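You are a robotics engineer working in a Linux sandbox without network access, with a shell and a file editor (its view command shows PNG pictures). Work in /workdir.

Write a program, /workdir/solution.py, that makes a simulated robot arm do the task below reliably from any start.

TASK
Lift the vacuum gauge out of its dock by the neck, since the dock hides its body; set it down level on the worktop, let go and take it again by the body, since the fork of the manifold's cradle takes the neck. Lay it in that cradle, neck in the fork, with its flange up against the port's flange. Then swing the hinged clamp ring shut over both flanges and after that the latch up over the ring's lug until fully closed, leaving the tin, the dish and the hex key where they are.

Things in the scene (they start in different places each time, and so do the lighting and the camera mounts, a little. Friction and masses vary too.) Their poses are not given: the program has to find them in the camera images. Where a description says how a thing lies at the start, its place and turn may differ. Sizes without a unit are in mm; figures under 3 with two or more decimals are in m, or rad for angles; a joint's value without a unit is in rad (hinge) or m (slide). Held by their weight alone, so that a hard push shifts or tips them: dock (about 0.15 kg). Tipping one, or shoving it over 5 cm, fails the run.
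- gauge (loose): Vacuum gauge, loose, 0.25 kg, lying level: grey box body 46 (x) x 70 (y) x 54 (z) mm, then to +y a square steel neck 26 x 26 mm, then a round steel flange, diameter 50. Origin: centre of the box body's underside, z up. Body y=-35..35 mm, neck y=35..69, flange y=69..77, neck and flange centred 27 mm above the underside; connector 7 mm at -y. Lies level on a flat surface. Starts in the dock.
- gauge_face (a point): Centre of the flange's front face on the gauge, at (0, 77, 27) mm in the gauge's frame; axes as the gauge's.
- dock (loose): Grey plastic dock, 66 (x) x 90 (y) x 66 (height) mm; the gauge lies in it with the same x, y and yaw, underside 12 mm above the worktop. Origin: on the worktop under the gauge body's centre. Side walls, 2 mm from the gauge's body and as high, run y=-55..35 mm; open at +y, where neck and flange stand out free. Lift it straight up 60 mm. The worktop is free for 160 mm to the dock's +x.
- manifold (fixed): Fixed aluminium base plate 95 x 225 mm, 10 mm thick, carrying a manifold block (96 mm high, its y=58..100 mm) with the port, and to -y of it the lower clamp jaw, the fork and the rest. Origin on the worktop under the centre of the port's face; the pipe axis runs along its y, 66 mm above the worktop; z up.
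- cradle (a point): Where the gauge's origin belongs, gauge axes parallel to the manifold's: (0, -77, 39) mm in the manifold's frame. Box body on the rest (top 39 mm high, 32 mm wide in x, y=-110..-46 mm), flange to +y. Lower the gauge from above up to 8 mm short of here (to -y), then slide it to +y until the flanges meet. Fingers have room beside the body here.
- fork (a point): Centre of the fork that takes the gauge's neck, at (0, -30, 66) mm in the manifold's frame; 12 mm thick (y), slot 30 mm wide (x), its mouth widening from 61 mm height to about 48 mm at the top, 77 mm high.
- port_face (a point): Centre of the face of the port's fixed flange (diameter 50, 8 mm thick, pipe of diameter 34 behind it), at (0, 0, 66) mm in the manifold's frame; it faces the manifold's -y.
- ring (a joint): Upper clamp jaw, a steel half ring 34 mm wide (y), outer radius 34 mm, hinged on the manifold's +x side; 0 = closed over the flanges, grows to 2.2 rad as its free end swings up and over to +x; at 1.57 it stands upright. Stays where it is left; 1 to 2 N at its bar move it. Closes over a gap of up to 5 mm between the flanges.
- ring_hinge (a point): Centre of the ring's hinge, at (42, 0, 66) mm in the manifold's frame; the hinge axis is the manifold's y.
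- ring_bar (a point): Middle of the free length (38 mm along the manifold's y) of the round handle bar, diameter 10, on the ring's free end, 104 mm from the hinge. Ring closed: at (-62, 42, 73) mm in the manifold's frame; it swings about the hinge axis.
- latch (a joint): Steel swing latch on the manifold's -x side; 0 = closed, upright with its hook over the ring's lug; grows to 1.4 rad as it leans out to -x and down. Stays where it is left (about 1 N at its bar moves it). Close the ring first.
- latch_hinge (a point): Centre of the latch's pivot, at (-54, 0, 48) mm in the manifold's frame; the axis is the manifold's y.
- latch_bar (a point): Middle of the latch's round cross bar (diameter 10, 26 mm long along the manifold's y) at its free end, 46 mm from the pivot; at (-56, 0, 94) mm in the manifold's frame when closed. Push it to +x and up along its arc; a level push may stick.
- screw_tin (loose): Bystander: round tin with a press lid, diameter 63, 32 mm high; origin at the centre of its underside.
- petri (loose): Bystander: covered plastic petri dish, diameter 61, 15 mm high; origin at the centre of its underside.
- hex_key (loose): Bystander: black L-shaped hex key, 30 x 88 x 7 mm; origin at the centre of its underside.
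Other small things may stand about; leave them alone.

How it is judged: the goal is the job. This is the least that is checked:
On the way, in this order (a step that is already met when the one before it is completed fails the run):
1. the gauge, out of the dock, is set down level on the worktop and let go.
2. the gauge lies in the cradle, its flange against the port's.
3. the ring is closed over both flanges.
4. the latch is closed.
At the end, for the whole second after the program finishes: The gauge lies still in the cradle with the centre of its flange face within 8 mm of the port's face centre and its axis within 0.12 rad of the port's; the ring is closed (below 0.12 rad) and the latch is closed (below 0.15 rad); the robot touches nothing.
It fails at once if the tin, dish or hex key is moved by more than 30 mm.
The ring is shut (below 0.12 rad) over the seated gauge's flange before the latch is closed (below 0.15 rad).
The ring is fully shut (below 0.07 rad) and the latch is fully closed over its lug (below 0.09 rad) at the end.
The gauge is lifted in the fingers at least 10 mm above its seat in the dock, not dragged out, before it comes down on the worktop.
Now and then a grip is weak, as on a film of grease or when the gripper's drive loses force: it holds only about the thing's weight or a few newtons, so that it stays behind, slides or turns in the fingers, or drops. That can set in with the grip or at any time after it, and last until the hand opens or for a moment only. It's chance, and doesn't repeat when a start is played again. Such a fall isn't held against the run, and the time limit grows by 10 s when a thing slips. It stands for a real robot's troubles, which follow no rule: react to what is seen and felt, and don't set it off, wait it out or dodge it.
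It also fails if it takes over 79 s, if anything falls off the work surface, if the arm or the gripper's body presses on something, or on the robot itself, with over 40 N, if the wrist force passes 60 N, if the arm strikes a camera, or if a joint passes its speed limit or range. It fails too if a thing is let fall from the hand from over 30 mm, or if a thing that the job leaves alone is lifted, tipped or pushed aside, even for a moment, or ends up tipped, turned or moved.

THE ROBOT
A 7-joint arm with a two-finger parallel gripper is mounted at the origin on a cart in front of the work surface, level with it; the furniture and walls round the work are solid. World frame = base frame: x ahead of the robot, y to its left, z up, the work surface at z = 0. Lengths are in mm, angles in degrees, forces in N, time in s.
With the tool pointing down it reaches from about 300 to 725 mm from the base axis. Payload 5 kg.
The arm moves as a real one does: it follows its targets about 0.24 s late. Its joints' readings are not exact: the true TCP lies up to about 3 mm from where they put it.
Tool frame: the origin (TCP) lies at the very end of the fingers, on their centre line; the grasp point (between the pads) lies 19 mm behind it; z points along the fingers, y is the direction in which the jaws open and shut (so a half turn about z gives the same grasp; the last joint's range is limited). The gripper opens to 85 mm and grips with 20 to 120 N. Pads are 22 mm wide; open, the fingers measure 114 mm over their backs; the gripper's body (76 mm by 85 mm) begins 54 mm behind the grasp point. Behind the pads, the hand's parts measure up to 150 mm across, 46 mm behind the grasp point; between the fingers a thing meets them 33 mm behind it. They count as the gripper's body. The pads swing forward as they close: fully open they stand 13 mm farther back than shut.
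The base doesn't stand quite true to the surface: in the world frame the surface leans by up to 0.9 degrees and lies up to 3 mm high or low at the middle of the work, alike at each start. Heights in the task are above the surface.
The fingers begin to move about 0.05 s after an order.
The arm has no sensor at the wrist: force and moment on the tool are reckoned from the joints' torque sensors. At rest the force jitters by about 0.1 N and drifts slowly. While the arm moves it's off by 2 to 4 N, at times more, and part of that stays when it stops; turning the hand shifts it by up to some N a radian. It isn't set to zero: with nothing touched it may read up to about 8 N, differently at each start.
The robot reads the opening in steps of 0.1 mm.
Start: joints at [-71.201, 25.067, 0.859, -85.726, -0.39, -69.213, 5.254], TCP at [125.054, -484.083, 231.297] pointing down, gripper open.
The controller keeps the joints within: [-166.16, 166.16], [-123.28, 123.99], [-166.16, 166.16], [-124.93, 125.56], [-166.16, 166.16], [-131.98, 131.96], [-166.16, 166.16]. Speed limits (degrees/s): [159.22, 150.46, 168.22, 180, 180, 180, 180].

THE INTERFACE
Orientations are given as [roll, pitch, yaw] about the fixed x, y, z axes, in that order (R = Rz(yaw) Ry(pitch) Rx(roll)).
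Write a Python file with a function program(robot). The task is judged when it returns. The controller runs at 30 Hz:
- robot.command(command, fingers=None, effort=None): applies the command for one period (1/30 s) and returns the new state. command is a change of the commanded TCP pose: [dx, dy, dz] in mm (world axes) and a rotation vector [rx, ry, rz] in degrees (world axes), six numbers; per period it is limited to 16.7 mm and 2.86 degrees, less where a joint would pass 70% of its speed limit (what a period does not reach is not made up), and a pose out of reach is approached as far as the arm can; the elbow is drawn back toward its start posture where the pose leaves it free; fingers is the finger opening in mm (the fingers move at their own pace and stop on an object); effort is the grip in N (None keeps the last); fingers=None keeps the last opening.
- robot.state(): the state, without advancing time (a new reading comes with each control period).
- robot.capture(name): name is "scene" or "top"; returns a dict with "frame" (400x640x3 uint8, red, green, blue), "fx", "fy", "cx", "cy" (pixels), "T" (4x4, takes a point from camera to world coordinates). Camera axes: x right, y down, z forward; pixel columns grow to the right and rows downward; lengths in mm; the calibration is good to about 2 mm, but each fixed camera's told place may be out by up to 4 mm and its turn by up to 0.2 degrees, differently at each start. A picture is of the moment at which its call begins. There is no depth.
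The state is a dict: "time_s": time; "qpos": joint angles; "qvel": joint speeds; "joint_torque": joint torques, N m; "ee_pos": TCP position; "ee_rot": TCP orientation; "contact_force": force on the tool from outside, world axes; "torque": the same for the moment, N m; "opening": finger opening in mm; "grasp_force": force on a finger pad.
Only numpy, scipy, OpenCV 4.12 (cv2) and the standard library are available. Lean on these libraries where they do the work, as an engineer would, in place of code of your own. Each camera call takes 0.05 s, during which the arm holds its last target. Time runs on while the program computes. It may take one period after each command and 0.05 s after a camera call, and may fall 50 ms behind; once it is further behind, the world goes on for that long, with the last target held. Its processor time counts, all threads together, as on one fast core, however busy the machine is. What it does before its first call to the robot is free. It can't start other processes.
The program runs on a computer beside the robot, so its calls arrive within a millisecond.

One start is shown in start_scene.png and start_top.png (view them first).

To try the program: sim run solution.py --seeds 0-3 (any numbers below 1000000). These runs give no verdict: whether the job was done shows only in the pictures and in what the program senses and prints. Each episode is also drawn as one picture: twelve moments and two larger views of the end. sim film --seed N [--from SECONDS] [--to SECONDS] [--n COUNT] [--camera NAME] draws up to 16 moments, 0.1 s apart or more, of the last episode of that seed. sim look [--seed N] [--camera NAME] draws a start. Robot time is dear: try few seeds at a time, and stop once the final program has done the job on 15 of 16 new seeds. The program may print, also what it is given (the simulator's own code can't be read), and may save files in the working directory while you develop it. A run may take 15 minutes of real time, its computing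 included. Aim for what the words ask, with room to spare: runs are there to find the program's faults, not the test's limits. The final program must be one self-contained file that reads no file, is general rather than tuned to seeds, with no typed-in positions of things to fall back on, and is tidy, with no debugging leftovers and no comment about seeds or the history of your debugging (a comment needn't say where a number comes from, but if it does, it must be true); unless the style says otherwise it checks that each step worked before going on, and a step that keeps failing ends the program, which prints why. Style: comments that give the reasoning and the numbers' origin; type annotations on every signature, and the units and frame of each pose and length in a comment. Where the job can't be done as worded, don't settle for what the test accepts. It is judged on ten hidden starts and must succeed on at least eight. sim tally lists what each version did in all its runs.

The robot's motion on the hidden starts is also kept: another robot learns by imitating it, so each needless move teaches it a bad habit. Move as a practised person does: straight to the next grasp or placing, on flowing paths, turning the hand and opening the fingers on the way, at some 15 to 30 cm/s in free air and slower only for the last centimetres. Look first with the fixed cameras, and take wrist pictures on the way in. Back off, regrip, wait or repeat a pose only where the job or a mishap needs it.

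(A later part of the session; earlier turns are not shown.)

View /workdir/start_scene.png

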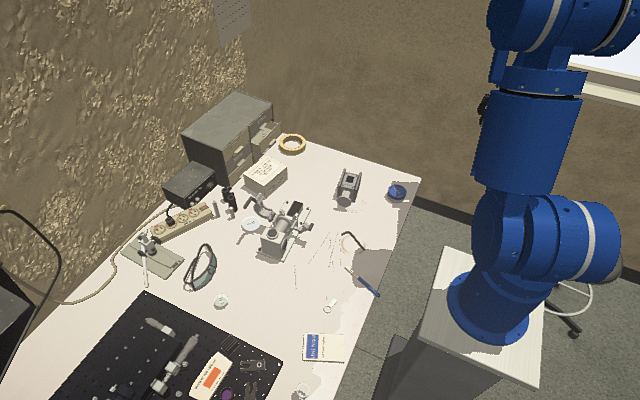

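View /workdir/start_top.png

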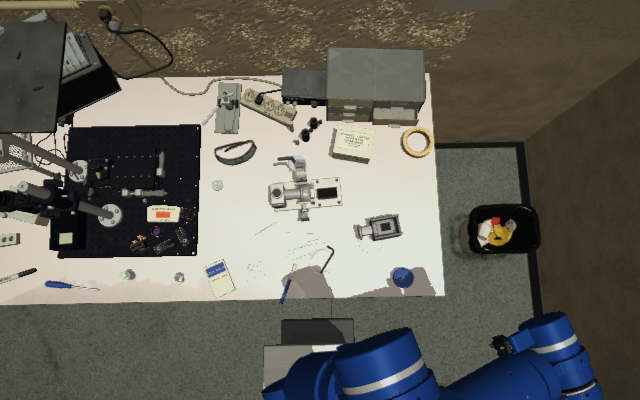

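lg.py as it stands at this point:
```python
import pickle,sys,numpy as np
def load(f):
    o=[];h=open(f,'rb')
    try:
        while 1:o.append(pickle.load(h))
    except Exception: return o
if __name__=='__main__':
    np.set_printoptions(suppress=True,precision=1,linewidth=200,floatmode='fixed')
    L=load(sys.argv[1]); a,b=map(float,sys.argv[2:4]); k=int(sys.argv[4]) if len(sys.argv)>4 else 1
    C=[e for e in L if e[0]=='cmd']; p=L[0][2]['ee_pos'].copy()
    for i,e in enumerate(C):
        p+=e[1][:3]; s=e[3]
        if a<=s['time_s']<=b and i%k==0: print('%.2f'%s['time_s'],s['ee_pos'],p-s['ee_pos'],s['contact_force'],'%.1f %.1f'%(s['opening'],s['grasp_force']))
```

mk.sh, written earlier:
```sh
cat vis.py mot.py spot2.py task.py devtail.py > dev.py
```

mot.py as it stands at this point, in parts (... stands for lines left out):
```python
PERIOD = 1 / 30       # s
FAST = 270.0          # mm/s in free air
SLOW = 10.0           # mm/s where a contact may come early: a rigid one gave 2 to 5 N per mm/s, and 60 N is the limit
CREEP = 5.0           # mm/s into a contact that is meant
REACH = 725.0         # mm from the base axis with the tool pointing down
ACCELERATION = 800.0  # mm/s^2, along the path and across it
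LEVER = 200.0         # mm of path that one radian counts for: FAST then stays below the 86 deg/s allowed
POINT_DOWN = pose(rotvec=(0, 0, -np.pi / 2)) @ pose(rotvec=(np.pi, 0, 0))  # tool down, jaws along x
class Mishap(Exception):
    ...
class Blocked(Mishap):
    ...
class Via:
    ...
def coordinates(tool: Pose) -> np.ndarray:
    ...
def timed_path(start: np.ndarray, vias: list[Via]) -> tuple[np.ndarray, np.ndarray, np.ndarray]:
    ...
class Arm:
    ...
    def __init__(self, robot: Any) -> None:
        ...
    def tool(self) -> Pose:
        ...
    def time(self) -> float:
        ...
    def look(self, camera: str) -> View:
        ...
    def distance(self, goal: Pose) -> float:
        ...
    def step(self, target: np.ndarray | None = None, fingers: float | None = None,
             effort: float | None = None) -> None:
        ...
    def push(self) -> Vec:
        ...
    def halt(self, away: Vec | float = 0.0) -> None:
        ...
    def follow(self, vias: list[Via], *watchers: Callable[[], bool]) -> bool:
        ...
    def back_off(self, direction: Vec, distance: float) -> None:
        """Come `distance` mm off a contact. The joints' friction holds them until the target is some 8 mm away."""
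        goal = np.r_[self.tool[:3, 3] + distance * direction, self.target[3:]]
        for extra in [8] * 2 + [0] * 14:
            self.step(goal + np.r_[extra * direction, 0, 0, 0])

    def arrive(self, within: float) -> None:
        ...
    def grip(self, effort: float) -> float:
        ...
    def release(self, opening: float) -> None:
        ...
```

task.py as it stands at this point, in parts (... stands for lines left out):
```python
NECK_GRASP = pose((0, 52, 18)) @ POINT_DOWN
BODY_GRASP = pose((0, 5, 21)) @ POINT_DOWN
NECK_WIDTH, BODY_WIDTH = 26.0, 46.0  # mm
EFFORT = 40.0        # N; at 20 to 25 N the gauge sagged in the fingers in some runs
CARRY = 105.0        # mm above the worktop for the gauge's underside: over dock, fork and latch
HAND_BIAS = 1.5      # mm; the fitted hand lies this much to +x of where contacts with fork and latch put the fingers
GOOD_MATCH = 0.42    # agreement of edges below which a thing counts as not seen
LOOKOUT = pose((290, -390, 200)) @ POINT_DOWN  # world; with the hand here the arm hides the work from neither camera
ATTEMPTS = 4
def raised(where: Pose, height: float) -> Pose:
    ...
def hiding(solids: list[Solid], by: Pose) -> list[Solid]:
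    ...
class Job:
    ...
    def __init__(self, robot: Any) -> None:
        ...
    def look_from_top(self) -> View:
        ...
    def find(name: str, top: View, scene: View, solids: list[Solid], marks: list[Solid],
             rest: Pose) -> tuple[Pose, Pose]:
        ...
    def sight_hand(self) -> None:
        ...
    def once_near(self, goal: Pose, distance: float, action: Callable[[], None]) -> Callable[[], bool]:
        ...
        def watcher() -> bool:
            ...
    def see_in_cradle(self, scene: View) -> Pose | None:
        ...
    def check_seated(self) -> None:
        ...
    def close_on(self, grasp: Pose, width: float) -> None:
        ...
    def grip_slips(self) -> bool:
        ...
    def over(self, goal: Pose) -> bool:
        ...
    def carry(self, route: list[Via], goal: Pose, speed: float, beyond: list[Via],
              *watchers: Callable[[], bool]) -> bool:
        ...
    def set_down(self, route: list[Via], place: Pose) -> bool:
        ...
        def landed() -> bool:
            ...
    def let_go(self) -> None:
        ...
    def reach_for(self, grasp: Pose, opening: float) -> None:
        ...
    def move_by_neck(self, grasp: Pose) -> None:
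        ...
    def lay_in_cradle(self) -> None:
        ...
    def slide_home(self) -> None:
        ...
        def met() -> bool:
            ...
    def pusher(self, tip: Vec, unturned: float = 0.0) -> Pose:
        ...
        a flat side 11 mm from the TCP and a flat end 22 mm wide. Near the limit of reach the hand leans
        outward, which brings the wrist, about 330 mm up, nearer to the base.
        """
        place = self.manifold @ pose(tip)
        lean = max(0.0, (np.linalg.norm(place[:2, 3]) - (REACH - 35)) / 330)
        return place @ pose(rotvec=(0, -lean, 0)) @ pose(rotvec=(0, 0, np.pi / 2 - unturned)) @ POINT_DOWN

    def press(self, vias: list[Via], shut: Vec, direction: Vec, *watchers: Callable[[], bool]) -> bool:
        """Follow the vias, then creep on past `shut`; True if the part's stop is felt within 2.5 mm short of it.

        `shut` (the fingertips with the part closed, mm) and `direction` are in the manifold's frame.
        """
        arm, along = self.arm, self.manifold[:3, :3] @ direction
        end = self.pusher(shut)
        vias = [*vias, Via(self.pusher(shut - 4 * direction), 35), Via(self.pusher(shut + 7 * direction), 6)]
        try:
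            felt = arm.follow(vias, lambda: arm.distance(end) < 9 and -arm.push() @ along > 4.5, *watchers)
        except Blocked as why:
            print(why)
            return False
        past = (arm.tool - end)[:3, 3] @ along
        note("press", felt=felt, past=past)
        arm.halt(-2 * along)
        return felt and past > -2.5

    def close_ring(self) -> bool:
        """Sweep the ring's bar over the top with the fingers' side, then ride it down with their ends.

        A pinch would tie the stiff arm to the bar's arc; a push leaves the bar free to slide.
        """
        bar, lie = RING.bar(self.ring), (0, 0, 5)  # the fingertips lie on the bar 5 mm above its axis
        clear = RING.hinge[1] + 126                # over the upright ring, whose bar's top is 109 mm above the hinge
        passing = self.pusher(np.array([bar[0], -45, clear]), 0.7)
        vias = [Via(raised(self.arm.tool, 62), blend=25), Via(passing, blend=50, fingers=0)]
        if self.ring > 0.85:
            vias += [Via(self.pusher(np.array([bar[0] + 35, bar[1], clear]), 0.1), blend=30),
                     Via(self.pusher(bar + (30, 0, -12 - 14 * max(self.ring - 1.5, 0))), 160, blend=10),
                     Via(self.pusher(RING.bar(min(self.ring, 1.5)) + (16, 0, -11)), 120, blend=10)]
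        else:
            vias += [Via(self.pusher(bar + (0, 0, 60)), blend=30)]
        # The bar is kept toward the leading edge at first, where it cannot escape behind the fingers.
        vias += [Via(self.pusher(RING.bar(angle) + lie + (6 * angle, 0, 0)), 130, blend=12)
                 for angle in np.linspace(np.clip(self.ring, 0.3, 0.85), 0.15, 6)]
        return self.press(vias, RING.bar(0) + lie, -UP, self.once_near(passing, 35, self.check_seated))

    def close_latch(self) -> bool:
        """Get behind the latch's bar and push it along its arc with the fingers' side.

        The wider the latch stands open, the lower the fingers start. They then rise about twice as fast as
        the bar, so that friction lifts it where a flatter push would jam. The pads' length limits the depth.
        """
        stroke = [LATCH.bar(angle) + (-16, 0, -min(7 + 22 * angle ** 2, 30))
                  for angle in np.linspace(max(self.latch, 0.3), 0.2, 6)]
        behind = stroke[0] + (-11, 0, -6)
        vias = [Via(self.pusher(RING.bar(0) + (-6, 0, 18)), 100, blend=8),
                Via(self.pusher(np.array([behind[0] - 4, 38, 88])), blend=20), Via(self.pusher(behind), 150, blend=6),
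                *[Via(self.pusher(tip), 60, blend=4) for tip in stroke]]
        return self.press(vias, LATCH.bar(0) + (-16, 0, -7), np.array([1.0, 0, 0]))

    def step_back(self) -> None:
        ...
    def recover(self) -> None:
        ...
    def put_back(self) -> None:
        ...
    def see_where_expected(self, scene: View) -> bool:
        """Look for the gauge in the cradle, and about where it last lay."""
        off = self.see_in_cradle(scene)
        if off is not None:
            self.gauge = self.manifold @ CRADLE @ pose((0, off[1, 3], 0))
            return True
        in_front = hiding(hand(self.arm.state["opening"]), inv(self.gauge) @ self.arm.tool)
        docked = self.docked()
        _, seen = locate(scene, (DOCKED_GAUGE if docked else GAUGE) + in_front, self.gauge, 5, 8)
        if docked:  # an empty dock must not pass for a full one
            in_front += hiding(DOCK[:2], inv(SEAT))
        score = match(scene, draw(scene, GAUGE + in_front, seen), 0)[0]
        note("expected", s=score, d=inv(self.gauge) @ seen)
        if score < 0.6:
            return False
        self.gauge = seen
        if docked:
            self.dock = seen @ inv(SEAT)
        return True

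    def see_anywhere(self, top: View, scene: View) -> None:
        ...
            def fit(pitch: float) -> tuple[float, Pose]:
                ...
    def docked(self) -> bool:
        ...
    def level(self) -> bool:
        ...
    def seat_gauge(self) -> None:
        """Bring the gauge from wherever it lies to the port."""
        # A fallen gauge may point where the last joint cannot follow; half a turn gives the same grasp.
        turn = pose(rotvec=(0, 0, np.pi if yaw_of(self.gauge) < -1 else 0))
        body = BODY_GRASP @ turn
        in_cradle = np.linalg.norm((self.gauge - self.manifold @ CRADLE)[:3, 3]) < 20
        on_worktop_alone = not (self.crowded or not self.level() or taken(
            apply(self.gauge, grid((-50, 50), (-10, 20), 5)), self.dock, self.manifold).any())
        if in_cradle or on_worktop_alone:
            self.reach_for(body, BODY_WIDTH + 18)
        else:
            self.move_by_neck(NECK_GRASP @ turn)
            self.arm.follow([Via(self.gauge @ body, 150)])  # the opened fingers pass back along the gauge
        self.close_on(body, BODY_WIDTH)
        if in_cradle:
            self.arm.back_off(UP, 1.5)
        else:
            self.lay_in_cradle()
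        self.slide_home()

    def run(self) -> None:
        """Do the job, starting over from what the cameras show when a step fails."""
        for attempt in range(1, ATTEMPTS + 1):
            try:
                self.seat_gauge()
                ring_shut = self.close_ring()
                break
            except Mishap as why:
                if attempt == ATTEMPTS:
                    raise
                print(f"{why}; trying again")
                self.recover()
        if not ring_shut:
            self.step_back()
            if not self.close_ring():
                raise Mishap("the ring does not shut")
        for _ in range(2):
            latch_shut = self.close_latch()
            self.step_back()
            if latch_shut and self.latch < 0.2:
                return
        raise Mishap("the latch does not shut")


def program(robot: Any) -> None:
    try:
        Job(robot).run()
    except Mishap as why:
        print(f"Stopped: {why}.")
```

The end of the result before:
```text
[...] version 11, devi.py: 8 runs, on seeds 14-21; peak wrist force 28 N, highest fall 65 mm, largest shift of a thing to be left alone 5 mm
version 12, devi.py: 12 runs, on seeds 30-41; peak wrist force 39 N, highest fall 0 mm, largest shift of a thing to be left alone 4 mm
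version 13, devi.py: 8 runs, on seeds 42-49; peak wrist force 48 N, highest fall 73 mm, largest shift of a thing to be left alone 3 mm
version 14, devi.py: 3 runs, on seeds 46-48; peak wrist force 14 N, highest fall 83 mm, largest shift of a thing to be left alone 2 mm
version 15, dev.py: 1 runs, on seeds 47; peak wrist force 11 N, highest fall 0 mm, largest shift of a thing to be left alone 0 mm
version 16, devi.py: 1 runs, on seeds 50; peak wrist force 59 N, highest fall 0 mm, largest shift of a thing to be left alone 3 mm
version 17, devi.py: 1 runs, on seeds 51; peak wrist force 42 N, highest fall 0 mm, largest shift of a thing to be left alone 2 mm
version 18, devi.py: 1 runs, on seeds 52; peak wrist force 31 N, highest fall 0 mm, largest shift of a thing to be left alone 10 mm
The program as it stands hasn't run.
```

```bash
cd /workdir; for f in log/r16062_990.pkl log/r16112_698.pkl log/r16150_279.pkl; do echo $f; python3 - $f <<'E'
import sys,numpy as np
from lg import load
np.set_printoptions(suppress=True,precision=1,linewidth=200)
for e in load(sys.argv[1]):
    if e[0]=='note': print('%.2f'%e[1],e[2],{k:(v[:3,3] if getattr(v,'shape',0)==(4,4) else np.round(v,2)) for k,v in e[3].items()})
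E
done
```

```text
log/r16062_990.pkl
0.53 find {'s': array([0.8, 0.8])}
0.84 find {'s': array([0.9, 0.9])}
0.84 init {'m': array([539.2, 241.6,   3.3]), 'g': array([ 553.7, -221.3,   13.5]), 'off': array([-0.2, -1.7, -0. ]), 'ring': np.float64(2.03), 'latch': np.float64(0.93), 'spot': array([ 627.4, -146.6,    1.5])}
3.02 hand {'s': np.float64(0.75), 'd': array([-0.2, -0.5])}
4.53 grip {'w': np.float64(25.06)}
log/r16112_698.pkl
0.43 find {'s': array([0.7, 0.6])}
0.74 find {'s': array([0.8, 0.7])}
0.74 init {'m': array([496.8, 176.4,   3.3]), 'g': array([ 543.5, -325.7,   13.2]), 'off': array([3. , 2.3, 0. ]), 'ring': np.float64(1.76), 'latch': np.float64(0.54), 'spot': array([ 634.4, -273.4,    0.8])}
2.76 hand {'s': np.float64(0.75), 'd': array([-5.6, -1.2])}
4.26 grip {'w': np.float64(25.06)}
log/r16150_279.pkl
0.53 find {'s': array([0.7, 0.7])}
0.85 find {'s': array([0.9, 0.7])}
0.85 init {'m': array([523.2, 158.3,   3.1]), 'g': array([ 551.4, -323.7,   13.2]), 'off': array([-1.3, -0.3,  0. ]), 'ring': np.float64(1.85), 'latch': np.float64(0.79), 'spot': array([ 655. , -306.8,    0.8])}
3.03 hand {'s': np.float64(0.73), 'd': array([-5.2,  0.1])}
4.37 grip {'w': np.float64(46.9)}
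5.48 cradle {'s': np.float64(0.2), 'd': array([2.8, 5.9, 0. ])}
5.48 expected {'s': np.float64(0.74), 'd': array([ 0.3, -0.1,  0. ])}
5.57 hand {'s': np.float64(0.72), 'd': array([-0.4, -0. ])}
7.23 grip {'w': np.float64(25.06)}
Traceback (most recent call last):
  File "<stdin>", line 5, in <module>
numpy._core._exceptions._UFuncOutputCastingError: Cannot cast ufunc 'multiply' output from dtype('float64') to dtype('bool') with casting rule 'same_kind'
Traceback (most recent call last):
  File "<stdin>", line 5, in <module>
numpy._core._exceptions._UFuncOutputCastingError: Cannot cast ufunc 'multiply' output from dtype('float64') to dtype('bool') with casting rule 'same_kind'
Traceback (most recent call last):
  File "<stdin>", line 5, in <module>
numpy._core._exceptions._UFuncOutputCastingError: Cannot cast ufunc 'multiply' output from dtype('float64') to dtype('bool') with casting rule 'same_kind'
```

```bash
cd /workdir; cat > nt.py <<'E'
import sys,numpy as np
from lg import load
np.set_printoptions(suppress=True,precision=2,linewidth=200)
for e in load(sys.argv[1]):
    if e[0]=='note': print('%.2f'%e[1],e[2],*['%s=%s'%(k,v[:3,3] if getattr(v,'shape',0)==(4,4) else np.array(v,float)) for k,v in e[3].items()])
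E
python3 nt.py log/r16062_990.pkl; python3 nt.py log/r16112_698.pkl | grep -i "early\|seat"
```

```text
0.53 find s=[0.76 0.75]
0.84 find s=[0.9  0.88]
0.84 init m=[539.23 241.59   3.34] g=[ 553.7  -221.26   13.54] off=[-0.25 -1.72 -0.01] ring=2.0300000000000016 latch=0.9300000000000009 spot=[ 627.43 -146.56    1.54]
3.02 hand s=0.7507436275482178 d=[-0.21 -0.54]
4.53 grip w=25.058
7.79 touch felt=1.0 early=-0.07630325990930586
9.09 grip w=45.426
10.81 hand s=0.6937401294708252 d=[ 0.7  -2.51]
13.68 seat felt=1.0 d=[1.48 0.58 1.54] f=[-2.73 -7.73  0.04]
15.16 cradle s=0.7403516173362732 d=[1.2  0.97 0.  ]
19.06 press felt=1.0 past=-0.0473049427471369
22.52 press felt=1.0 past=1.5687864603781163
23.41 angles ring=0.005000000000000088 latch=0.010000000000000092
7.49 touch felt=1.0 early=0.16586869224244083
18.56 seat felt=1.0 d=[ 0.05 -3.74  0.03] f=[-1.15 -6.04 -0.2 ]
23.77 seat felt=1.0 d=[ 0.85 -3.56 -0.03] f=[ 4.81 -8.74 -2.95]
```

```bash
cd /workdir; python3 nt.py log/r16112_698.pkl;  python3 lg.py log/r16112_698.pkl 16.4 19.2 2; echo; python3 lg.py log/r16112_698.pkl 26.5 29.5 2; python3 nt.py log/r16150_279.pkl | grep "early\|seat"
```

```text
0.43 find s=[0.66 0.59]
0.74 find s=[0.8  0.74]
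0.74 init m=[496.85 176.36   3.33] g=[ 543.47 -325.67   13.24] off=[3.05 2.28 0.  ] ring=1.7550000000000017 latch=0.5350000000000006 spot=[ 634.41 -273.35    0.84]
2.76 hand s=0.7480574250221252 d=[-5.62 -1.21]
4.26 grip w=25.058
7.49 touch felt=1.0 early=0.16586869224244083
8.79 grip w=45.426
10.74 hand s=0.7312251329421997 d=[ 0.01 -2.19]
14.22 cradle s=0.6807751059532166 d=[-0.26 -4.84  0.01]
14.84 cradle s=0.6850308775901794 d=[-0.31 -4.86  0.01]
14.93 hand s=0.7461599111557007 d=[0.08 1.86]
16.82 grip w=45.426
18.56 seat felt=1.0 d=[ 0.05 -3.74  0.03] f=[-1.15 -6.04 -0.2 ]
20.01 cradle s=0.6785519123077393 d=[ 0.22 -2.58 -0.01]
20.62 cradle s=0.6743981242179871 d=[ 0.13 -2.59 -0.01]
20.71 hand s=0.7249395251274109 d=[0.06 0.03]
22.61 grip w=45.426
23.77 seat felt=1.0 d=[ 0.85 -3.56 -0.03] f=[ 4.81 -8.74 -2.95]
25.23 cradle s=0.6746147274971008 d=[ 1.01 -2.45 -0.  ]
25.84 cradle s=0.6731959581375122 d=[ 0.88 -2.62 -0.  ]
25.93 hand s=0.7242665886878967 d=[-0.01  0.08]
27.86 grip w=45.56
16.43 [517.6 100.0  70.8] [-0.1  0.6 -7.8] [ 0.4  0.6 -1.3] 64.1 0.0
16.49 [517.4  99.9  67.8] [ 0.1  0.7 -4.8] [ 0.2  0.5 -0.5] 64.1 0.0
16.56 [517.5 100.0  66.3] [-0.0  0.7 -3.3] [ 0.0  0.7 -0.9] 64.1 0.0
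16.62 [517.7 100.0  65.6] [-0.2  0.6  0.6] [ 0.1  1.0 -1.2] 62.6 0.0
16.69 [517.6 100.0  65.5] [-0.1  0.7  0.7] [-0.3  1.0 -1.1] 53.3 0.0
16.76 [517.8 100.0  65.7] [-0.4  0.6  0.6] [7.7 2.2 1.0] 45.4 40.9
16.82 [517.8 100.0  65.7] [-0.3  0.6  0.6] [ 0.8  2.9 19.2] 45.4 43.3
16.89 [517.8 100.0  65.7] [ 0.0 -0.0  9.5] [ 0.5  3.2 19.4] 45.4 43.3
16.96 [517.8 100.0  65.7] [-0.0 -0.0  1.5] [ 0.6  2.9 19.2] 45.4 43.3
17.02 [517.8 100.0  65.7] [-0.0 -0.0  1.5] [ 0.6  3.0 19.4] 45.4 43.3
17.09 [517.8 100.0  65.7] [0.0 0.0 1.5] [ 0.8  2.9 19.2] 45.4 43.3
17.16 [517.8 100.0  65.7] [-0.0 -0.0  1.5] [ 0.7  3.3 19.4] 45.4 43.3
17.23 [517.8 100.0  65.7] [-0.0  0.0  1.5] [ 0.6  3.1 19.4] 45.4 43.3
17.29 [517.8 100.0  65.7] [-0.0 -0.0  1.5] [ 0.6  2.8 19.2] 45.4 43.3
17.36 [517.8 100.0  65.7] [-0.0 -0.0  1.5] [ 0.6  2.9 19.3] 45.4 43.3
17.43 [517.8 100.0  65.7] [-0.1  0.3  1.5] [ 0.4  2.6 19.4] 45.4 43.3
17.49 [517.8 100.0  65.7] [-0.1  0.6  1.5] [ 0.3  2.5 19.3] 45.4 43.3
17.56 [517.8 100.0  65.7] [-0.3  1.1  1.5] [ 0.4  2.5 19.3] 45.4 43.3
17.62 [517.8 100.0  65.7] [-0.4  1.6  1.5] [ 0.1  2.0 19.7] 45.4 43.3
17.69 [517.8 100.0  65.7] [-0.5  2.2  1.5] [ 0.2  1.6 19.6] 45.4 43.3
17.76 [517.8 100.0  65.7] [-0.7  2.7  1.5] [-0.0  1.9 19.7] 45.4 43.3
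17.82 [517.8 100.0  65.7] [-0.8  3.2  1.5] [-0.3  1.4 19.8] 45.4 43.3
17.89 [517.8 100.0  65.7] [-0.9  3.7  1.5] [-0.4  1.2 19.6] 45.4 43.3
17.96 [517.8 100.0  65.7] [-1.0  4.2  1.5] [-0.2  0.9 19.8] 45.4 43.3
18.02 [517.8 100.0  65.7] [-1.2  4.8  1.5] [-1.6  3.8 19.3] 45.4 43.3
18.09 [517.8  99.9  65.7] [-1.3  5.3  1.5] [-1.1  3.3 18.3] 45.4 43.3
18.16 [517.8  99.9  65.7] [-1.4  5.8  1.5] [-0.3  0.7 16.4] 45.4 43.2
18.23 [517.8 100.0  65.7] [-1.6  6.3  1.5] [-0.1 -2.0 11.4] 45.4 42.5
18.29 [517.7 100.3  65.7] [-1.7  6.5  1.5] [ 0.3 -1.7 10.2] 45.4 42.4
18.36 [517.7 100.8  65.7] [-1.7  6.5  1.5] [-0.1 -1.8 10.3] 45.4 42.4
18.43 [517.6 101.2  65.7] [-1.8  6.6  1.5] [-0.3 -1.7  9.6] 45.4 42.3
18.49 [517.5 101.6  65.7] [-1.8  6.7  1.5] [ 0.9 -1.8 13.6] 45.4 42.5
18.56 [517.3 101.8  65.7] [-1.7  7.0  1.5] [ 0.9 -3.2 19.1] 45.4 43.1
18.62 [517.2 102.1  65.7] [ 0.2 -0.8 -0.0] [ 0.6 -3.6 20.1] 45.4 43.2
18.69 [516.7 102.3  65.4] [ 0.7 -1.0  0.3] [ 0.3 -0.2  0.6] 51.3 0.0
18.76 [515.9 103.1  64.9] [ 1.5 -1.7  0.8] [-0.7  0.6 -1.0] 61.0 0.0
18.82 [515.7 103.7  64.6] [ 1.7 -2.3  2.9] [-0.1  0.5 -0.3] 63.9 0.0
18.89 [516.0 103.5  64.4] [ 1.3 -1.9  8.4] [-0.4  0.1 -0.5] 64.1 0.0
18.96 [516.5 103.0  64.7] [ 0.6 -1.2 16.9] [-0.8  0.4 -0.7] 64.1 0.0
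19.02 [515.8 102.0  66.9] [ 1.0  0.2 27.2] [-0.6  0.2 -0.9] 64.1 0.0
19.09 [513.1 100.6  71.6] [ 3.4  2.0 36.2] [-0.5 -0.4 -0.5] 64.1 0.0
19.16 [512.4 100.2  79.9] [ 4.8  3.3 38.4] [-0.5  0.2 -0.8] 64.1 0.0

26.52 [537.4 117.9 176.6] [-14.3 -11.3 -10.0] [-1.9 -0.7  0.2] 64.1 0.0
26.59 [533.0 114.1 174.2] [-12.6  -9.5 -18.1] [-2.4 -0.3 -0.1] 64.1 0.0
26.66 [529.1 110.8 169.7] [-10.4  -7.4 -25.8] [-0.7 -0.0 -0.1] 64.1 0.0
26.73 [526.1 108.3 164.5] [ -8.4  -5.5 -33.6] [-0.5 -0.7 -0.5] 64.1 0.0
26.79 [524.1 106.4 158.0] [ -6.9  -3.8 -40.4] [ 0.1 -0.5 -0.7] 64.1 0.0
26.86 [522.5 105.0 149.0] [ -5.4  -2.4 -44.6] [-0.0 -0.5 -1.1] 64.1 0.0
26.93 [521.1 103.9 137.6] [ -4.0  -1.3 -44.3] [-0.2  1.9  1.0] 64.1 0.0
26.99 [519.8 103.3 125.1] [ -2.8  -0.7 -39.4] [ 0.9  2.0 -0.2] 64.1 0.0
27.06 [518.6 102.8 112.9] [ -1.6  -0.2 -33.8] [0.0 1.0 1.1] 64.1 0.0
27.12 [517.7 102.6 102.1] [ -0.7   0.1 -29.7] [-1.3 -0.1 -0.3] 64.1 0.0
27.19 [517.2 102.4  93.0] [ -0.3   0.3 -26.7] [-0.1 -1.7 -0.2] 64.1 0.0
27.26 [517.2 102.3  85.1] [ -0.3   0.4 -21.8] [-1.5 -0.2  1.0] 64.1 0.0
27.32 [517.1 102.2  78.2] [ -0.2   0.5 -15.2] [-1.9  0.7  1.2] 64.1 0.0
27.39 [516.8 102.0  72.8] [ 0.2  0.7 -9.8] [-1.9  2.0 -0.1] 64.1 0.0
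27.46 [516.5 101.8  69.1] [ 0.4  0.9 -6.1] [-3.0  0.2 -0.2] 64.1 0.0
27.52 [516.6 101.8  67.0] [ 0.3  0.9 -4.0] [-2.6  0.8  0.1] 64.1 0.0
27.59 [516.8 101.8  66.1] [ 0.1  0.9 -3.1] [-2.4  0.9 -0.0] 64.1 0.0
27.66 [517.0 101.9  65.7] [-0.0  0.8  0.4] [-2.7  0.9 -0.2] 62.6 0.0
27.73 [516.8 101.8  65.6] [0.1 0.9 0.5] [-2.5  1.0  0.2] 53.3 0.0
27.79 [517.0 102.1  65.7] [-0.1  0.6  0.4] [-0.5 -0.4 18.4] 45.6 38.2
27.86 [517.0 102.1  65.6] [-0.1  0.6  0.5] [-10.7   1.1  50.2] 45.6 42.0
27.93 [517.1 102.1  65.6] [-0.1 -0.0  9.5] [-12.4   2.2  58.9] 45.6 43.0
27.99 [517.2 102.1  65.7] [-0.2 -0.0  1.4] [-8.3  1.0 30.4] 45.6 39.8
28.06 [517.3 102.1  65.7] [-0.3 -0.0  1.4] [-6.8  0.1 22.5] 45.6 38.7
28.12 [517.4 102.1  65.7] [-0.4 -0.0  1.4] [-8.3  1.4 30.7] 45.6 39.7
28.19 [517.5 102.1  65.7] [-0.5 -0.0  1.5] [-9.2  2.0 36.2] 45.6 40.3
28.26 [517.6 102.1  65.6] [-0.6 -0.0  1.5] [-9.6  2.9 40.2] 45.6 40.8
28.32 [517.7 102.1  65.6] [-0.7 -0.0  1.5] [-10.2   2.9  44.2] 45.6 41.2
28.39 [517.8 102.1  65.6] [-0.7 -0.0  1.5] [-10.8   3.0  47.6] 45.6 41.6
28.46 [517.8 102.1  65.6] [-0.9  0.2  1.5] [-11.5   3.1  50.6] 45.6 42.0
28.52 [517.9 102.1  65.6] [-1.7  0.9 10.8] [-12.1   2.9  54.0] 45.6 42.3
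28.59 [518.0 102.1  65.7] [-0.6  0.2  2.8] [-4.5 -1.3 12.8] 45.6 38.5
28.66 [518.2 102.6  66.1] [-0.8 -0.3  2.4] [-2.2  0.7 -2.5] 45.4 41.0
28.73 [518.0 103.0  66.2] [-0.6 -0.7  2.4] [-1.9  1.1 -2.2] 45.4 41.1
28.79 [517.3 102.7  66.3] [ 0.1 -0.4  2.3] [-1.8 -0.0 -2.4] 45.4 41.1
28.86 [517.4 102.6  66.8] [ 0.1 -0.3  1.8] [-1.6  0.1 -2.9] 45.4 41.1
28.93 [517.6 102.5  67.4] [-0.2 -0.1  1.1] [-1.6 -0.6 -3.0] 45.4 41.1
28.99 [517.6 102.2  68.1] [-0.2  0.1  0.5] [-1.4 -0.2 -2.6] 45.4 41.1
10.53 touch felt=1.0 early=-0.05013731278232214
15.55 early early=3.3488001867677752
17.58 seat felt=1.0 d=[0.02 3.03 6.99] f=[ -2.49 -11.74 -14.07]
```

```bash
cd /workdir; python3 lg.py log/r16150_279.pkl 14.9 17.8 2
```

```bash
cd /workdir; cat last.py; sim look --help 2>&1 | head -20; sim run --help | head -30
```

```text
14.95 [524.4  82.5  74.0] [-0.0  0.6 -7.9] [ 1.2 -1.5 -0.4] 45.4 43.0
15.02 [524.4  82.6  71.6] [-0.0  0.5 -6.1] [ 1.1 -1.2  0.1] 45.4 43.0
15.08 [524.3  82.7  69.6] [ 0.0  0.5 -4.8] [ 1.8 -1.2  0.2] 45.4 43.0
15.15 [524.3  82.7  68.2] [ 0.0  0.4 -4.0] [ 1.8 -1.3 -0.3] 45.4 43.0
15.22 [524.4  82.8  67.1] [-0.1  0.4 -3.6] [ 1.8 -1.3 -0.6] 45.4 43.0
15.28 [524.5  82.8  66.2] [-0.1  0.4 -3.4] [ 1.3 -1.2 -0.0] 45.4 43.0
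15.35 [524.5  82.8  65.4] [-0.2  0.3 -3.3] [ 1.1 -1.4  0.1] 45.4 43.0
15.42 [524.5  82.8  64.6] [-0.1  0.3 -3.2] [ 1.6 -1.3  0.2] 45.4 43.0
15.48 [524.4  82.8  63.8] [-0.1  0.4 -3.1] [ 1.3 -1.0  0.5] 45.4 43.0
15.55 [524.4  82.7  63.3] [-0.0  0.5 -3.1] [-2.9  1.7 37.7] 45.4 47.2
15.62 [524.4  82.7  63.3] [0.0 0.0 9.5] [-0.9  3.0 46.6] 45.4 48.6
15.68 [524.3  82.6  63.3] [0.1 0.0 1.5] [ 6.9  2.7 33.3] 45.4 47.1
15.75 [524.1  82.6  63.3] [0.3 0.1 1.5] [ 6.8  2.2 29.7] 45.4 46.6
15.82 [523.9  82.5  63.3] [0.5 0.2 1.5] [ 6.0  2.1 26.9] 45.4 46.2
15.88 [523.7  82.4  63.4] [0.7 0.3 1.5] [ 5.1  1.4 22.5] 45.4 45.7
15.95 [523.5  82.3  63.4] [0.9 0.4 1.4] [ 5.0  0.8 17.9] 45.4 45.2
16.02 [523.3  82.2  63.4] [1.1 0.5 1.4] [ 4.0  0.0 13.4] 45.4 44.8
16.08 [523.1  82.1  63.4] [1.3 0.5 1.4] [ 3.5 -0.2 10.3] 45.4 44.4
16.15 [522.9  82.1  63.4] [1.5 0.9 1.4] [ 3.0 -0.2  7.6] 45.4 44.0
16.22 [522.7  82.1  63.5] [1.7 1.2 1.4] [ 2.8 -0.8  5.7] 45.4 43.7
16.28 [522.6  82.1  63.5] [1.9 1.7 1.3] [ 2.0 -1.6  2.2] 45.4 43.3
16.35 [523.2  82.4  63.9] [1.3 1.9 0.9] [ 1.5 -2.1 -0.5] 45.4 43.0
16.42 [524.4  83.1  64.5] [0.1 1.8 0.3] [ 1.2 -1.9 -1.3] 45.4 43.0
16.48 [524.8  83.5  65.1] [-0.3  1.8 -0.3] [ 0.8 -1.2 -1.0] 45.4 43.0
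16.55 [524.8  84.0  65.2] [-0.2  1.9 -0.4] [ 1.2 -1.2 -1.6] 45.4 43.0
16.62 [524.7  84.5  65.0] [ 0.0  2.0 -0.2] [ 1.2 -0.6 -2.2] 45.4 43.0
16.68 [524.5  84.9  64.8] [ 0.2  2.1 -0.0] [ 1.4 -0.7 -2.3] 45.4 43.0
16.75 [524.5  85.4  64.9] [ 0.2  2.1 -0.0] [ 1.2 -0.7 -2.6] 45.4 43.0
16.82 [524.6  85.9  65.0] [ 0.2  2.1 -0.2] [ 1.5 -0.8 -2.4] 45.4 43.0
16.88 [524.7  86.5  65.2] [ 0.1  2.1 -0.3] [ 1.4 -1.0 -2.1] 45.4 43.0
16.95 [524.8  87.0  65.3] [ 0.0  2.1 -0.4] [ 1.4 -1.1 -2.4] 45.4 43.0
17.02 [524.9  87.5  65.3] [ 0.0  2.1 -0.5] [ 1.7 -1.0 -2.1] 45.4 43.0
17.08 [524.9  88.0  65.3] [ 0.0  2.2 -0.5] [ 1.3 -0.8 -2.0] 45.4 43.0
17.15 [524.9  88.5  65.3] [ 0.1  2.2 -0.5] [ 1.1 -0.9 -1.7] 45.4 43.0
17.22 [524.9  89.1  65.3] [ 0.1  2.2 -0.5] [ 1.0 -0.6 -2.1] 45.4 43.0
17.28 [525.0  89.6  65.3] [ 0.1  2.2 -0.5] [ 1.0 -0.1 -1.7] 45.4 43.0
17.35 [524.9  89.7  65.3] [ 0.1  2.6 -0.5] [ 1.3 -4.6 -1.7] 45.4 43.0
17.42 [525.0  89.7  65.4] [ 0.2  3.1 -0.6] [ 0.4 -5.0 -1.6] 45.4 42.9
17.48 [524.9  89.7  65.4] [ 0.2  3.7 -0.6] [ 0.9 -9.0 -0.9] 45.4 43.0
17.55 [524.9  89.7  65.4] [ 0.3  4.2 -0.6] [  0.6 -10.1  -0.9] 45.4 43.1
17.62 [524.9  89.7  65.5] [-0.0 -0.5 -0.0] [  0.8 -12.5  -0.5] 45.4 43.1
17.68 [524.9  89.9  65.5] [-0.0 -0.7 -0.0] [ 1.2  0.5 -0.0] 46.9 0.0
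17.75 [524.7  90.9  65.4] [ 0.2 -1.7  0.1] [1.8 1.1 0.6] 56.1 0.0
```

```text
import sys; from lg import load; from dev import *
ims=[]
for f in sys.argv[1:]:
    L=load(f); caps=[e for e in L if e[0]=='cap']; T=[e for e in caps if e[1]=='top'][-1]; S=caps[-1]; g=[e for e in L if e[0]=='note' and e[2]=='init'][0][3]['spot']
    a=[]
    for c in(T,S):
        v=View(c[3]); u=v.pixels(apply(v.from_world,(570,g[1,3]+30,30))); a.append(cv2.resize(cv2.getRectSubPix(c[3]['frame'],(150,120),u)[...,::-1],None,fx=3,fy=3,interpolation=cv2.INTER_CUBIC))
    im=np.vstack(a); cv2.putText(im,f[4:],(3,15),0,.5,(0,0,255)); ims.append(im)
ims+=[0*ims[0]]*(-len(ims)%4)
cv2.imwrite('v.png',np.vstack([np.hstack(ims[i:i+4]) for i in range(0,len(ims),4)]))
usage: sim look [-h] [--seed SEED] [--camera CAMERA]

options:
  -h, --help       show this help message and exit
  --seed SEED
  --camera CAMERA
usage: sim run [-h] [--seeds SEEDS] [--film] program

positional arguments:
  program

options:
  -h, --help     show this help message and exit
  --seeds SEEDS
  --film
```

```bash
cd /workdir; python3 - <<'E'
def sub(f,a,b):
    s=open(f).read(); assert s.count(a)==1,(f,a,s.count(a)); open(f,'w').write(s.replace(a,b))
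sub('mot.py','''        """Come `distance` mm off a contact. The joints' friction holds them until the target is some 8 mm away."""
        goal = np.r_[self.tool[:3, 3] + distance * direction, self.target[3:]]
        for extra in [8] * 2 + [0] * 14:
            self.step(goal + np.r_[extra * direction, 0, 0, 0])
''','''        """Come `distance` mm off a contact, along a world direction.

        The joints' friction holds them against so small a step, so the target leads by 8 mm until they move.
        """
        start = self.tool[:3, 3]
        goal = np.r_[start + distance * direction, self.target[3:]]
        for _ in range(12):
            self.step(goal + np.r_[8 * direction, 0, 0, 0])
            if (self.tool[:3, 3] - start) @ direction > 0.2:
                break
        for _ in range(12):
            self.step(goal)
''')
sub('task.py','''    def press(self, vias: list[Via], shut: Vec, direction: Vec, *watchers: Callable[[], bool]) -> bool:
        """Follow the vias, then creep on past `shut`; True if the part's stop is felt within 2.5 mm short of it.

        `shut` (the fingertips with the part closed, mm) and `direction` are in the manifold's frame.
        """
        arm, along = self.arm, self.manifold[:3, :3] @ direction
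        end = self.pusher(shut)
        vias = [*vias, Via(self.pusher(shut - 4 * direction), 35), Via(self.pusher(shut + 7 * direction), 6)]
''','''    def press(self, vias: list[Via], end: Pose, direction: Vec, *watchers: Callable[[], bool]) -> bool:
        """Follow the vias, then creep on past `end`; True if the part's stop is felt, at most 2.5 mm short of it.

        `end` is the tool's world pose with the part at its stop; `direction` is in the manifold's frame.
        """
        arm, along = self.arm, self.manifold[:3, :3] @ direction
        vias = [*vias, Via(pose(-4 * along) @ end, 35), Via(pose(7 * along) @ end, 6)]
''')
sub('task.py','self.press(vias, RING.bar(0) + lie, -UP,','self.press(vias, self.pusher(RING.bar(0) + lie), -UP,')
sub('task.py','self.press(vias, LATCH.bar(0) + (-16, 0, -7), np','self.press(vias, self.pusher(LATCH.bar(0) + (-16, 0, -7)), np')
sub('task.py','''    def close_ring(self) -> bool:''','''    def nudge_home(self) -> None:
        """Push a gauge that lies short in the cradle up to the port, with the shut fingers on its connector.

        The cradle leaves it too little play for a new grip. The connector ends 42 mm behind the gauge's
        origin, and the fingers' side is 11 mm from the TCP.
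        """
        tip = pose((0, -42 - 11, 16)) @ POINT_DOWN
        behind = self.gauge @ pose((0, -7, 0)) @ tip
        vias = [Via(raised(behind, 80), blend=30, fingers=0), Via(behind, 120, blend=4)]
        self.press(vias, self.manifold @ CRADLE @ tip, np.array([0, 1.0, 0]))

    def close_ring(self) -> bool:''')
sub('task.py','''        in_cradle = np.linalg.norm((self.gauge - self.manifold @ CRADLE)[:3, 3]) < 20
        on_worktop_alone = not (self.crowded or not self.level() or taken(
            apply(self.gauge, grid((-50, 50), (-10, 20), 5)), self.dock, self.manifold).any())
        if in_cradle or on_worktop_alone:
''','''        beside = apply(self.gauge, grid((-50, 50), (-10, 20), 5))  # where the fingers go for the body
        if self.level() and not self.crowded and not taken(beside, self.dock, self.manifold).any():
''')
sub('task.py','''        if in_cradle:
            self.arm.back_off(UP, 1.5)
        else:
            self.lay_in_cradle()
''','''        self.lay_in_cradle()
''')
sub('task.py','''        """Bring the gauge from wherever it lies to the port."""
''','''        """Bring the gauge from wherever it lies to the port."""
        if np.linalg.norm((self.gauge - self.manifold @ CRADLE)[:3, 3]) < 20:
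            self.nudge_home()
            return
''')
sub('task.py','''        if score < 0.6:
            return False''','''        if score < (0.48 if docked else 0.6):  # the walls hide much of a docked gauge; an empty dock gave 0.37
            return False''')
E
sh mk.sh
cat > rf.sh <<'E'
sh mk.sh; (cat dev.py; sed "s/@@/$1/" inj2.py) > devi_$1.py; sim run devi_$1.py --seeds $2 | grep -v "^ *printed\| find \| hand s\| init \|drawn"
E
sh rf.sh A 50; sh rf.sh BCD 47
```

```text
seed 50: ran (25.41 s, 0.64 s of it while the program computed)
  peaks (forces smoothed over 0.04 s; joint_speed as a share of its limit): {'wrist_N': 36.32, 'joint_speed': 0.3}
    log/r16370_255.pkl
    4.26 grip w=25.06
    7.49 touch felt=1.0 early=0.17
    8.79 grip w=45.43
    fault A
    14.22 cradle s=0.68 d=[-0.3, -4.8, 0.0, 0.0, -0.0, -0.3]
    the gauge is not up against the port; trying again
    14.84 cradle s=0.69 d=[-0.3, -4.9, 0.0, 0.0, -0.0, -0.3]
    17.27 press felt=1.0 past=-2.28
    the hand ran into something at [529.  41. 103.] mm
    22.59 angles ring=1.76 latch=0.53
    24.07 cradle s=0.7 d=[-4.5, -12.6, 0.0, 0.0, -0.0, -3.5]
    Stopped: the gauge is not up against the port.
1 run
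seed 47: ran (32.62 s, 0.77 s of it while the program computed)
  peaks (forces smoothed over 0.04 s; joint_speed as a share of its limit): {'wrist_N': 31.94, 'joint_speed': 0.32}
    log/r16394_123.pkl
    4.55 grip w=25.06
    7.82 touch felt=1.0 early=-0.08
    9.12 grip w=45.43
    fault D
    12.50 early early=3.52
    14.33 seat felt=1.0 d=[-0.9, 0.8, 6.4, -0.1, 0.0, -0.1] f=[-7.76, -9.09, -0.77]
    fault B
    15.85 cradle s=0.73 d=[-0.5, 1.1, -0.0, 0.0, -0.0, -0.1]
    20.07 angles ring=0.58 latch=0.93
    21.22 cradle s=0.69 d=[-0.6, 0.5, -0.0, 0.0, -0.0, -0.7]
    23.95 press felt=1.0 past=-0.1
    fault C
    26.77 angles ring=0.01 latch=0.67
    30.43 press felt=1.0 past=1.33
    31.32 angles ring=0.01 latch=0.01
1 run
```

```bash
cd /workdir; python3 lg.py log/r16370_255.pkl 15.9 20.5 2; sim film --seed 50 --from 16 --to 20.5 --n 12
```

```text
15.91 [536.0  50.3 135.8] [ -3.4 -11.0 -27.3] [-1.2  0.4 -0.6] 0.0 0.0
15.97 [535.0  46.9 128.6] [ -2.4  -7.6 -28.2] [ 0.1  0.3 -0.3] 0.0 0.0
16.04 [534.3  44.6 120.7] [ -1.7  -5.3 -28.2] [-0.5  1.2  0.7] 0.0 0.0
16.11 [533.7  43.0 112.4] [ -1.1  -3.7 -27.9] [ 0.7  0.4 -0.2] 0.0 0.0
16.18 [533.3  41.8 104.1] [ -0.7  -2.5 -27.7] [ 0.4  1.1 -0.5] 0.0 0.0
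16.24 [533.1  40.9  96.0] [ -0.5  -1.6 -27.5] [0.3 1.0 0.4] 0.0 0.0
16.31 [533.0  40.2  88.1] [ -0.4  -0.9 -26.4] [ 0.8  1.1 -1.1] 0.0 0.0
16.38 [532.9  39.7  80.3] [ -0.6   0.8 -21.9] [ 1.7  1.4 -1.5] 0.0 0.0
16.44 [532.5  39.3  73.1] [ -0.7   3.3 -15.4] [-0.1  0.5 -1.1] 0.0 0.0
16.51 [531.9  39.2  67.2] [-0.6  5.7 -9.5] [-0.5  0.0 -0.7] 0.0 0.0
16.57 [531.5  39.1  63.3] [-0.7  7.9 -5.6] [-0.6  0.3 -1.1] 0.0 0.0
16.64 [531.4  39.1  61.2] [-0.7  8.5 -3.4] [-0.6  1.2 -1.2] 0.0 0.0
16.71 [531.4  40.0  60.3] [-0.9  8.0 -2.6] [-1.1  1.7 -1.4] 0.0 0.0
16.77 [531.4  41.7  59.9] [-0.9  6.8 -2.2] [-0.8  2.5 -1.0] 0.0 0.0
16.84 [531.2  43.4  59.7] [-0.9  5.4 -1.9] [-0.4  1.5 -0.7] 0.0 0.2
16.91 [531.0  44.8  59.4] [-0.7  4.4 -1.7] [-0.6  0.7 -0.2] 0.0 0.3
16.98 [530.7  45.7  59.3] [-0.6  3.9 -1.5] [-1.2  0.8  0.2] 0.0 0.3
17.04 [530.5  46.3  59.1] [-0.4  3.7 -1.4] [-1.3  0.7  0.2] 0.0 0.3
17.11 [530.3  46.6  59.0] [-0.3  3.8 -1.2] [-1.5  1.0  0.2] 0.0 0.2
17.18 [530.3  47.0  58.8] [-0.4  3.8 -1.1] [-1.8  0.2  0.2] 0.0 0.3
17.24 [530.1  48.2  58.5] [-0.4  3.0 -0.8] [-2.4  0.7 -0.4] 0.0 0.3
17.31 [530.4  48.6  58.5] [ 0.3 -2.0 -0.0] [-0.6 -5.3  4.3] 0.0 3.3
17.38 [530.4  48.7  58.5] [ 0.2 -2.0  1.8] [-0.7 -6.0  5.1] 0.0 3.6
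17.44 [530.5  48.7  58.5] [ 0.2 -1.8  7.1] [-0.6 -5.4  5.0] 0.0 3.3
17.51 [530.5  48.7  58.5] [ 0.1 -1.6 16.0] [-0.8 -6.4  5.5] 0.0 3.7
17.57 [530.3  48.6  58.6] [ 0.3 -1.1 28.3] [ 2.7 -9.3 -2.9] -0.0 5.6
17.64 [527.7  47.6  60.8] [ 2.8  0.6 40.0] [  7.5 -17.3  -4.3] -0.0 9.8
17.71 [526.1  46.4  67.0] [ 5.1  3.5 44.6] [  7.6 -24.1  -6.7] 0.0 13.3
17.77 [526.3  45.4  76.8] [ 6.2  7.4 43.3] [  4.6 -27.1  -5.0] 0.0 14.0
17.84 [527.4  45.6  87.9] [ 7.1 11.7 38.7] [  2.5 -21.4  -0.5] 0.0 10.6
17.91 [529.1  46.8  98.5] [ 8.3 16.9 33.1] [  4.0 -27.6   0.6] 0.0 13.0
17.98 [531.3  48.7 107.8] [ 5.8  8.7 15.7] [  7.2 -34.6   3.5] 0.0 17.0
18.04 [534.4  51.4 114.8] [ -1.3 -14.1 -13.2] [  7.6 -35.5   7.0] 0.0 18.3
18.11 [536.5  52.3 116.3] [ -3.4 -15.1 -14.8] [  7.5 -26.0   5.3] 0.0 13.9
18.18 [535.9  50.6 114.5] [ -2.8 -13.4 -13.0] [ 0.2 -2.7 -0.8] 0.0 1.4
18.24 [535.1  47.9 111.1] [ -2.0 -10.8  -9.6] [-0.5  0.5 -0.1] 0.0 0.0
18.31 [533.7  44.8 107.7] [-2.7 -0.0 -4.9] [-1.2  0.5 -0.4] 0.0 0.0
18.38 [532.9  42.4 105.3] [-1.9  2.4 -2.5] [-1.4  0.2 -0.3] 0.0 0.0
18.44 [532.5  42.1 104.0] [-1.5  2.7 -1.2] [-1.7  0.6 -0.4] 0.0 0.0
18.51 [532.2  42.0 103.5] [-1.2  2.8 -0.6] [-1.2  0.2  0.0] 0.0 0.0
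18.57 [531.8  42.0 103.1] [-0.9  2.8 -0.3] [-1.3  0.2  0.2] 0.0 0.0
18.64 [531.6  42.0 102.8] [-0.6  2.8 -0.0] [-1.4 -0.2  0.4] 0.0 0.0
18.71 [531.4  42.8 102.6] [-0.4  2.0  0.2] [-0.8 -0.1  0.5] 0.0 0.0
18.77 [531.2  43.7 102.5] [-0.4  1.0  0.4] [-1.1 -0.2  0.1] 0.0 0.0
18.84 [531.0  44.3 102.4] [-0.5  0.3  0.7] [-0.9 -0.0  0.4] 0.0 0.0
18.91 [530.5  44.3 102.1] [-0.3  0.2  1.2] [-1.4 -0.7  0.3] 0.0 0.0
18.98 [529.6  44.2 101.5] [0.3 0.1 2.0] [-1.1 -1.3  0.7] 0.0 0.0
19.04 [528.4  45.3 100.7] [ 1.2 -1.1  3.0] [-1.8 -1.5  0.0] 0.0 0.0
19.11 [527.8  46.3 100.3] [ 1.5 -2.2  3.6] [-0.8 -0.9  0.7] 0.0 0.0
19.18 [527.5  47.0 100.4] [ 1.4 -3.1  3.7] [-1.0 -0.7  0.1] 0.0 0.0
19.24 [527.3  47.1 100.7] [ 1.3 -3.4  3.6] [-0.6 -0.9  0.6] 0.0 0.0
19.31 [527.1  46.9 101.0] [ 1.2 -3.3  3.4] [-0.9 -1.0 -0.2] 0.0 0.0
19.38 [526.9  46.5 101.3] [ 1.2 -3.1  3.4] [-1.4 -1.9 -0.7] 0.0 0.0
19.44 [526.5  46.3 101.5] [ 1.2 -3.0  3.4] [-0.5 -1.8 -0.2] 0.0 0.0
19.51 [526.2  46.2 101.6] [ 1.2 -3.0  3.4] [ 0.7 -0.8 -1.1] 0.0 0.0
19.57 [525.9  46.1 101.8] [ 1.2 -3.0  3.4] [ 0.9 -1.1 -0.7] 0.0 0.0
19.64 [525.6  46.0 102.0] [ 1.2 -3.0  3.4] [ 1.4 -0.7 -0.1] 0.0 0.0
19.71 [525.3  45.8 102.2] [ 1.2 -3.0  3.4] [ 1.1 -0.3  0.4] 0.0 0.0
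19.77 [525.0  45.7 102.4] [ 1.2 -3.0  3.4] [ 0.3 -0.7  1.2] 0.0 0.0
19.84 [524.7  45.6 102.6] [ 1.2 -3.0  3.4] [ 0.7 -0.1  0.7] 0.0 0.0
19.91 [524.4  45.4 102.7] [ 1.2 -3.0  3.4] [-0.3 -0.0 -0.3] 0.0 0.0
19.98 [524.0  45.3 102.9] [ 1.2 -3.1  3.4] [-0.3 -0.3 -0.3] 0.0 0.0
20.04 [523.7  45.2 103.1] [ 1.2 -3.1  3.4] [-0.3  0.2 -0.4] 0.0 0.0
20.11 [523.4  45.0 103.3] [ 1.2 -3.1  3.4] [-0.8  0.1 -0.6] 0.0 0.0
20.18 [523.1  44.9 103.5] [ 1.2 -3.1  3.4] [-0.6 -0.0 -0.3] 0.0 0.0
20.24 [522.8  44.7 103.7] [ 1.2 -3.1  3.4] [-0.6 -0.4 -0.6] 0.0 0.0
20.31 [522.5  44.6 103.9] [ 1.2 -3.1  3.4] [-0.7 -0.6 -0.3] 0.0 0.0
20.38 [522.2  44.5 104.1] [ 1.2 -3.1  3.4] [-1.0 -0.2  0.0] 0.0 0.0
20.44 [521.9  44.3 104.3] [ 1.2 -3.1  3.4] [-0.0 -0.2 -0.7] 0.0 0.0
picture: /workdir/pics/part_1_50.png
```

```bash
cd /workdir; python3 - <<'E'
def sub(f,a,b):
    s=open(f).read(); assert s.count(a)==1,(f,a,s.count(a)); open(f,'w').write(s.replace(a,b))
sub('task.py','''        self.press(vias, self.manifold @ CRADLE @ tip, np.array([0, 1.0, 0]))
''','''        self.press(vias, self.manifold @ CRADLE @ tip, np.array([0, 1.0, 0]))  # checked on the way to the ring
        clear = self.gauge @ pose((0, -12, 0)) @ tip
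        self.arm.follow([Via(clear, 100, blend=6), Via(raised(clear, 40))])
''')
s=open('task.py').read()
a=s.index('    def run(self)'); b=s.index('def program')
s=s[:a]+'''    def shut_ring(self) -> None:
        """Close the ring; if its stop is not felt, see where it stands and push once more."""
        for _ in range(2):
            if self.push_ring():
                return
            self.step_back()
        raise Mishap("the ring does not shut")

    def shut_latch(self) -> None:
        """Close the latch and step back; if its stop is not felt or it is seen open, push once more."""
        for _ in range(2):
            felt = self.push_latch()
            self.step_back()
            if felt and self.latch < 0.2:
                return
        raise Mishap("the latch does not shut")

    def run(self) -> None:
        """Do the job, starting over from what the cameras show when a step fails."""
        for attempt in range(1, ATTEMPTS + 1):
            try:
                self.seat_gauge()
                self.shut_ring()
                break
            except Mishap as why:
                if attempt == ATTEMPTS:
                    raise
                print(f"{why}; trying again")
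                self.recover()
        self.shut_latch()


'''+s[b:]
s=s.replace('def close_ring','def push_ring').replace('def close_latch','def push_latch')
open('task.py','w').write(s)
E
sh rf.sh A 50-51; sh rf.sh F 52
```

```text
seed 50: ran (27.36 s, 0.62 s of it while the program computed)
  peaks (forces smoothed over 0.04 s; joint_speed as a share of its limit): {'wrist_N': 11.21, 'joint_speed': 0.3}
    log/r16466_651.pkl
    4.24 grip w=25.06
    7.47 touch felt=1.0 early=0.17
    8.78 grip w=45.43
    fault A
    14.21 cradle s=0.68 d=[-0.3, -5.0, 0.0, 0.0, -0.0, -0.2]
    the gauge is not up against the port; trying again
    14.82 cradle s=0.69 d=[-0.3, -5.0, 0.0, 0.0, -0.0, -0.1]
    17.26 press felt=1.0 past=-2.27
    19.18 cradle s=0.55 d=[-0.1, 1.0, 0.0, 0.0, -0.0, -0.2]
    22.68 press felt=1.0 past=0.29
    25.18 press felt=1.0 past=0.2
    26.06 angles ring=0.04 latch=-0.0
seed 51: ran (28.88 s, 0.78 s of it while the program computed)
  peaks (forces smoothed over 0.04 s; joint_speed as a share of its limit): {'wrist_N': 12.0, 'joint_speed': 0.34}
    log/r16466_844.pkl
    4.53 grip w=25.06
    7.80 touch felt=1.0 early=0.02
    9.10 grip w=45.43
    fault A
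    14.63 cradle s=0.83 d=[0.1, -10.1, 0.0, -0.0, 0.0, 1.1]
    the gauge is not up against the port; trying again
    15.25 cradle s=0.84 d=[-0.0, -10.1, 0.0, -0.0, 0.0, 1.0]
    18.18 press felt=1.0 past=0.02
    20.23 cradle s=0.81 d=[-0.9, 1.6, -0.0, -0.0, 0.0, 0.4]
    23.83 press felt=1.0 past=0.09
    26.70 press felt=1.0 past=0.29
    27.58 angles ring=0.01 latch=0.02
2 run
seed 52: ran (25.26 s, 0.72 s of it while the program computed)
  peaks (forces smoothed over 0.04 s; joint_speed as a share of its limit): {'wrist_N': 31.2, 'joint_speed': 0.33}
    log/r16499_989.pkl
    fault F
    4.14 grip w=42.61
    the fingers stopped at 42.6 mm, not at 26 mm; trying again
    5.29 cradle s=0.23 d=[-1.3, 2.8, -0.0, -0.0, 0.0, 0.4]
    5.29 expected s=0.54 d=[10.5, -4.3, -0.0, 0.0, -0.0, -0.8]
    7.14 grip w=25.06
    10.31 touch felt=1.0 early=0.25
    11.61 grip w=45.43
    16.02 seat felt=1.0 d=[0.7, 3.1, 1.7, -0.0, -0.1, 0.1] f=[1.05, -6.53, 0.7]
    17.48 cradle s=0.76 d=[1.4, 0.4, 0.0, -0.0, 0.0, 0.5]
    20.88 press felt=1.0 past=0.25
    23.07 press felt=1.0 past=-0.63
    23.96 angles ring=0.02 latch=0.01
1 run
```

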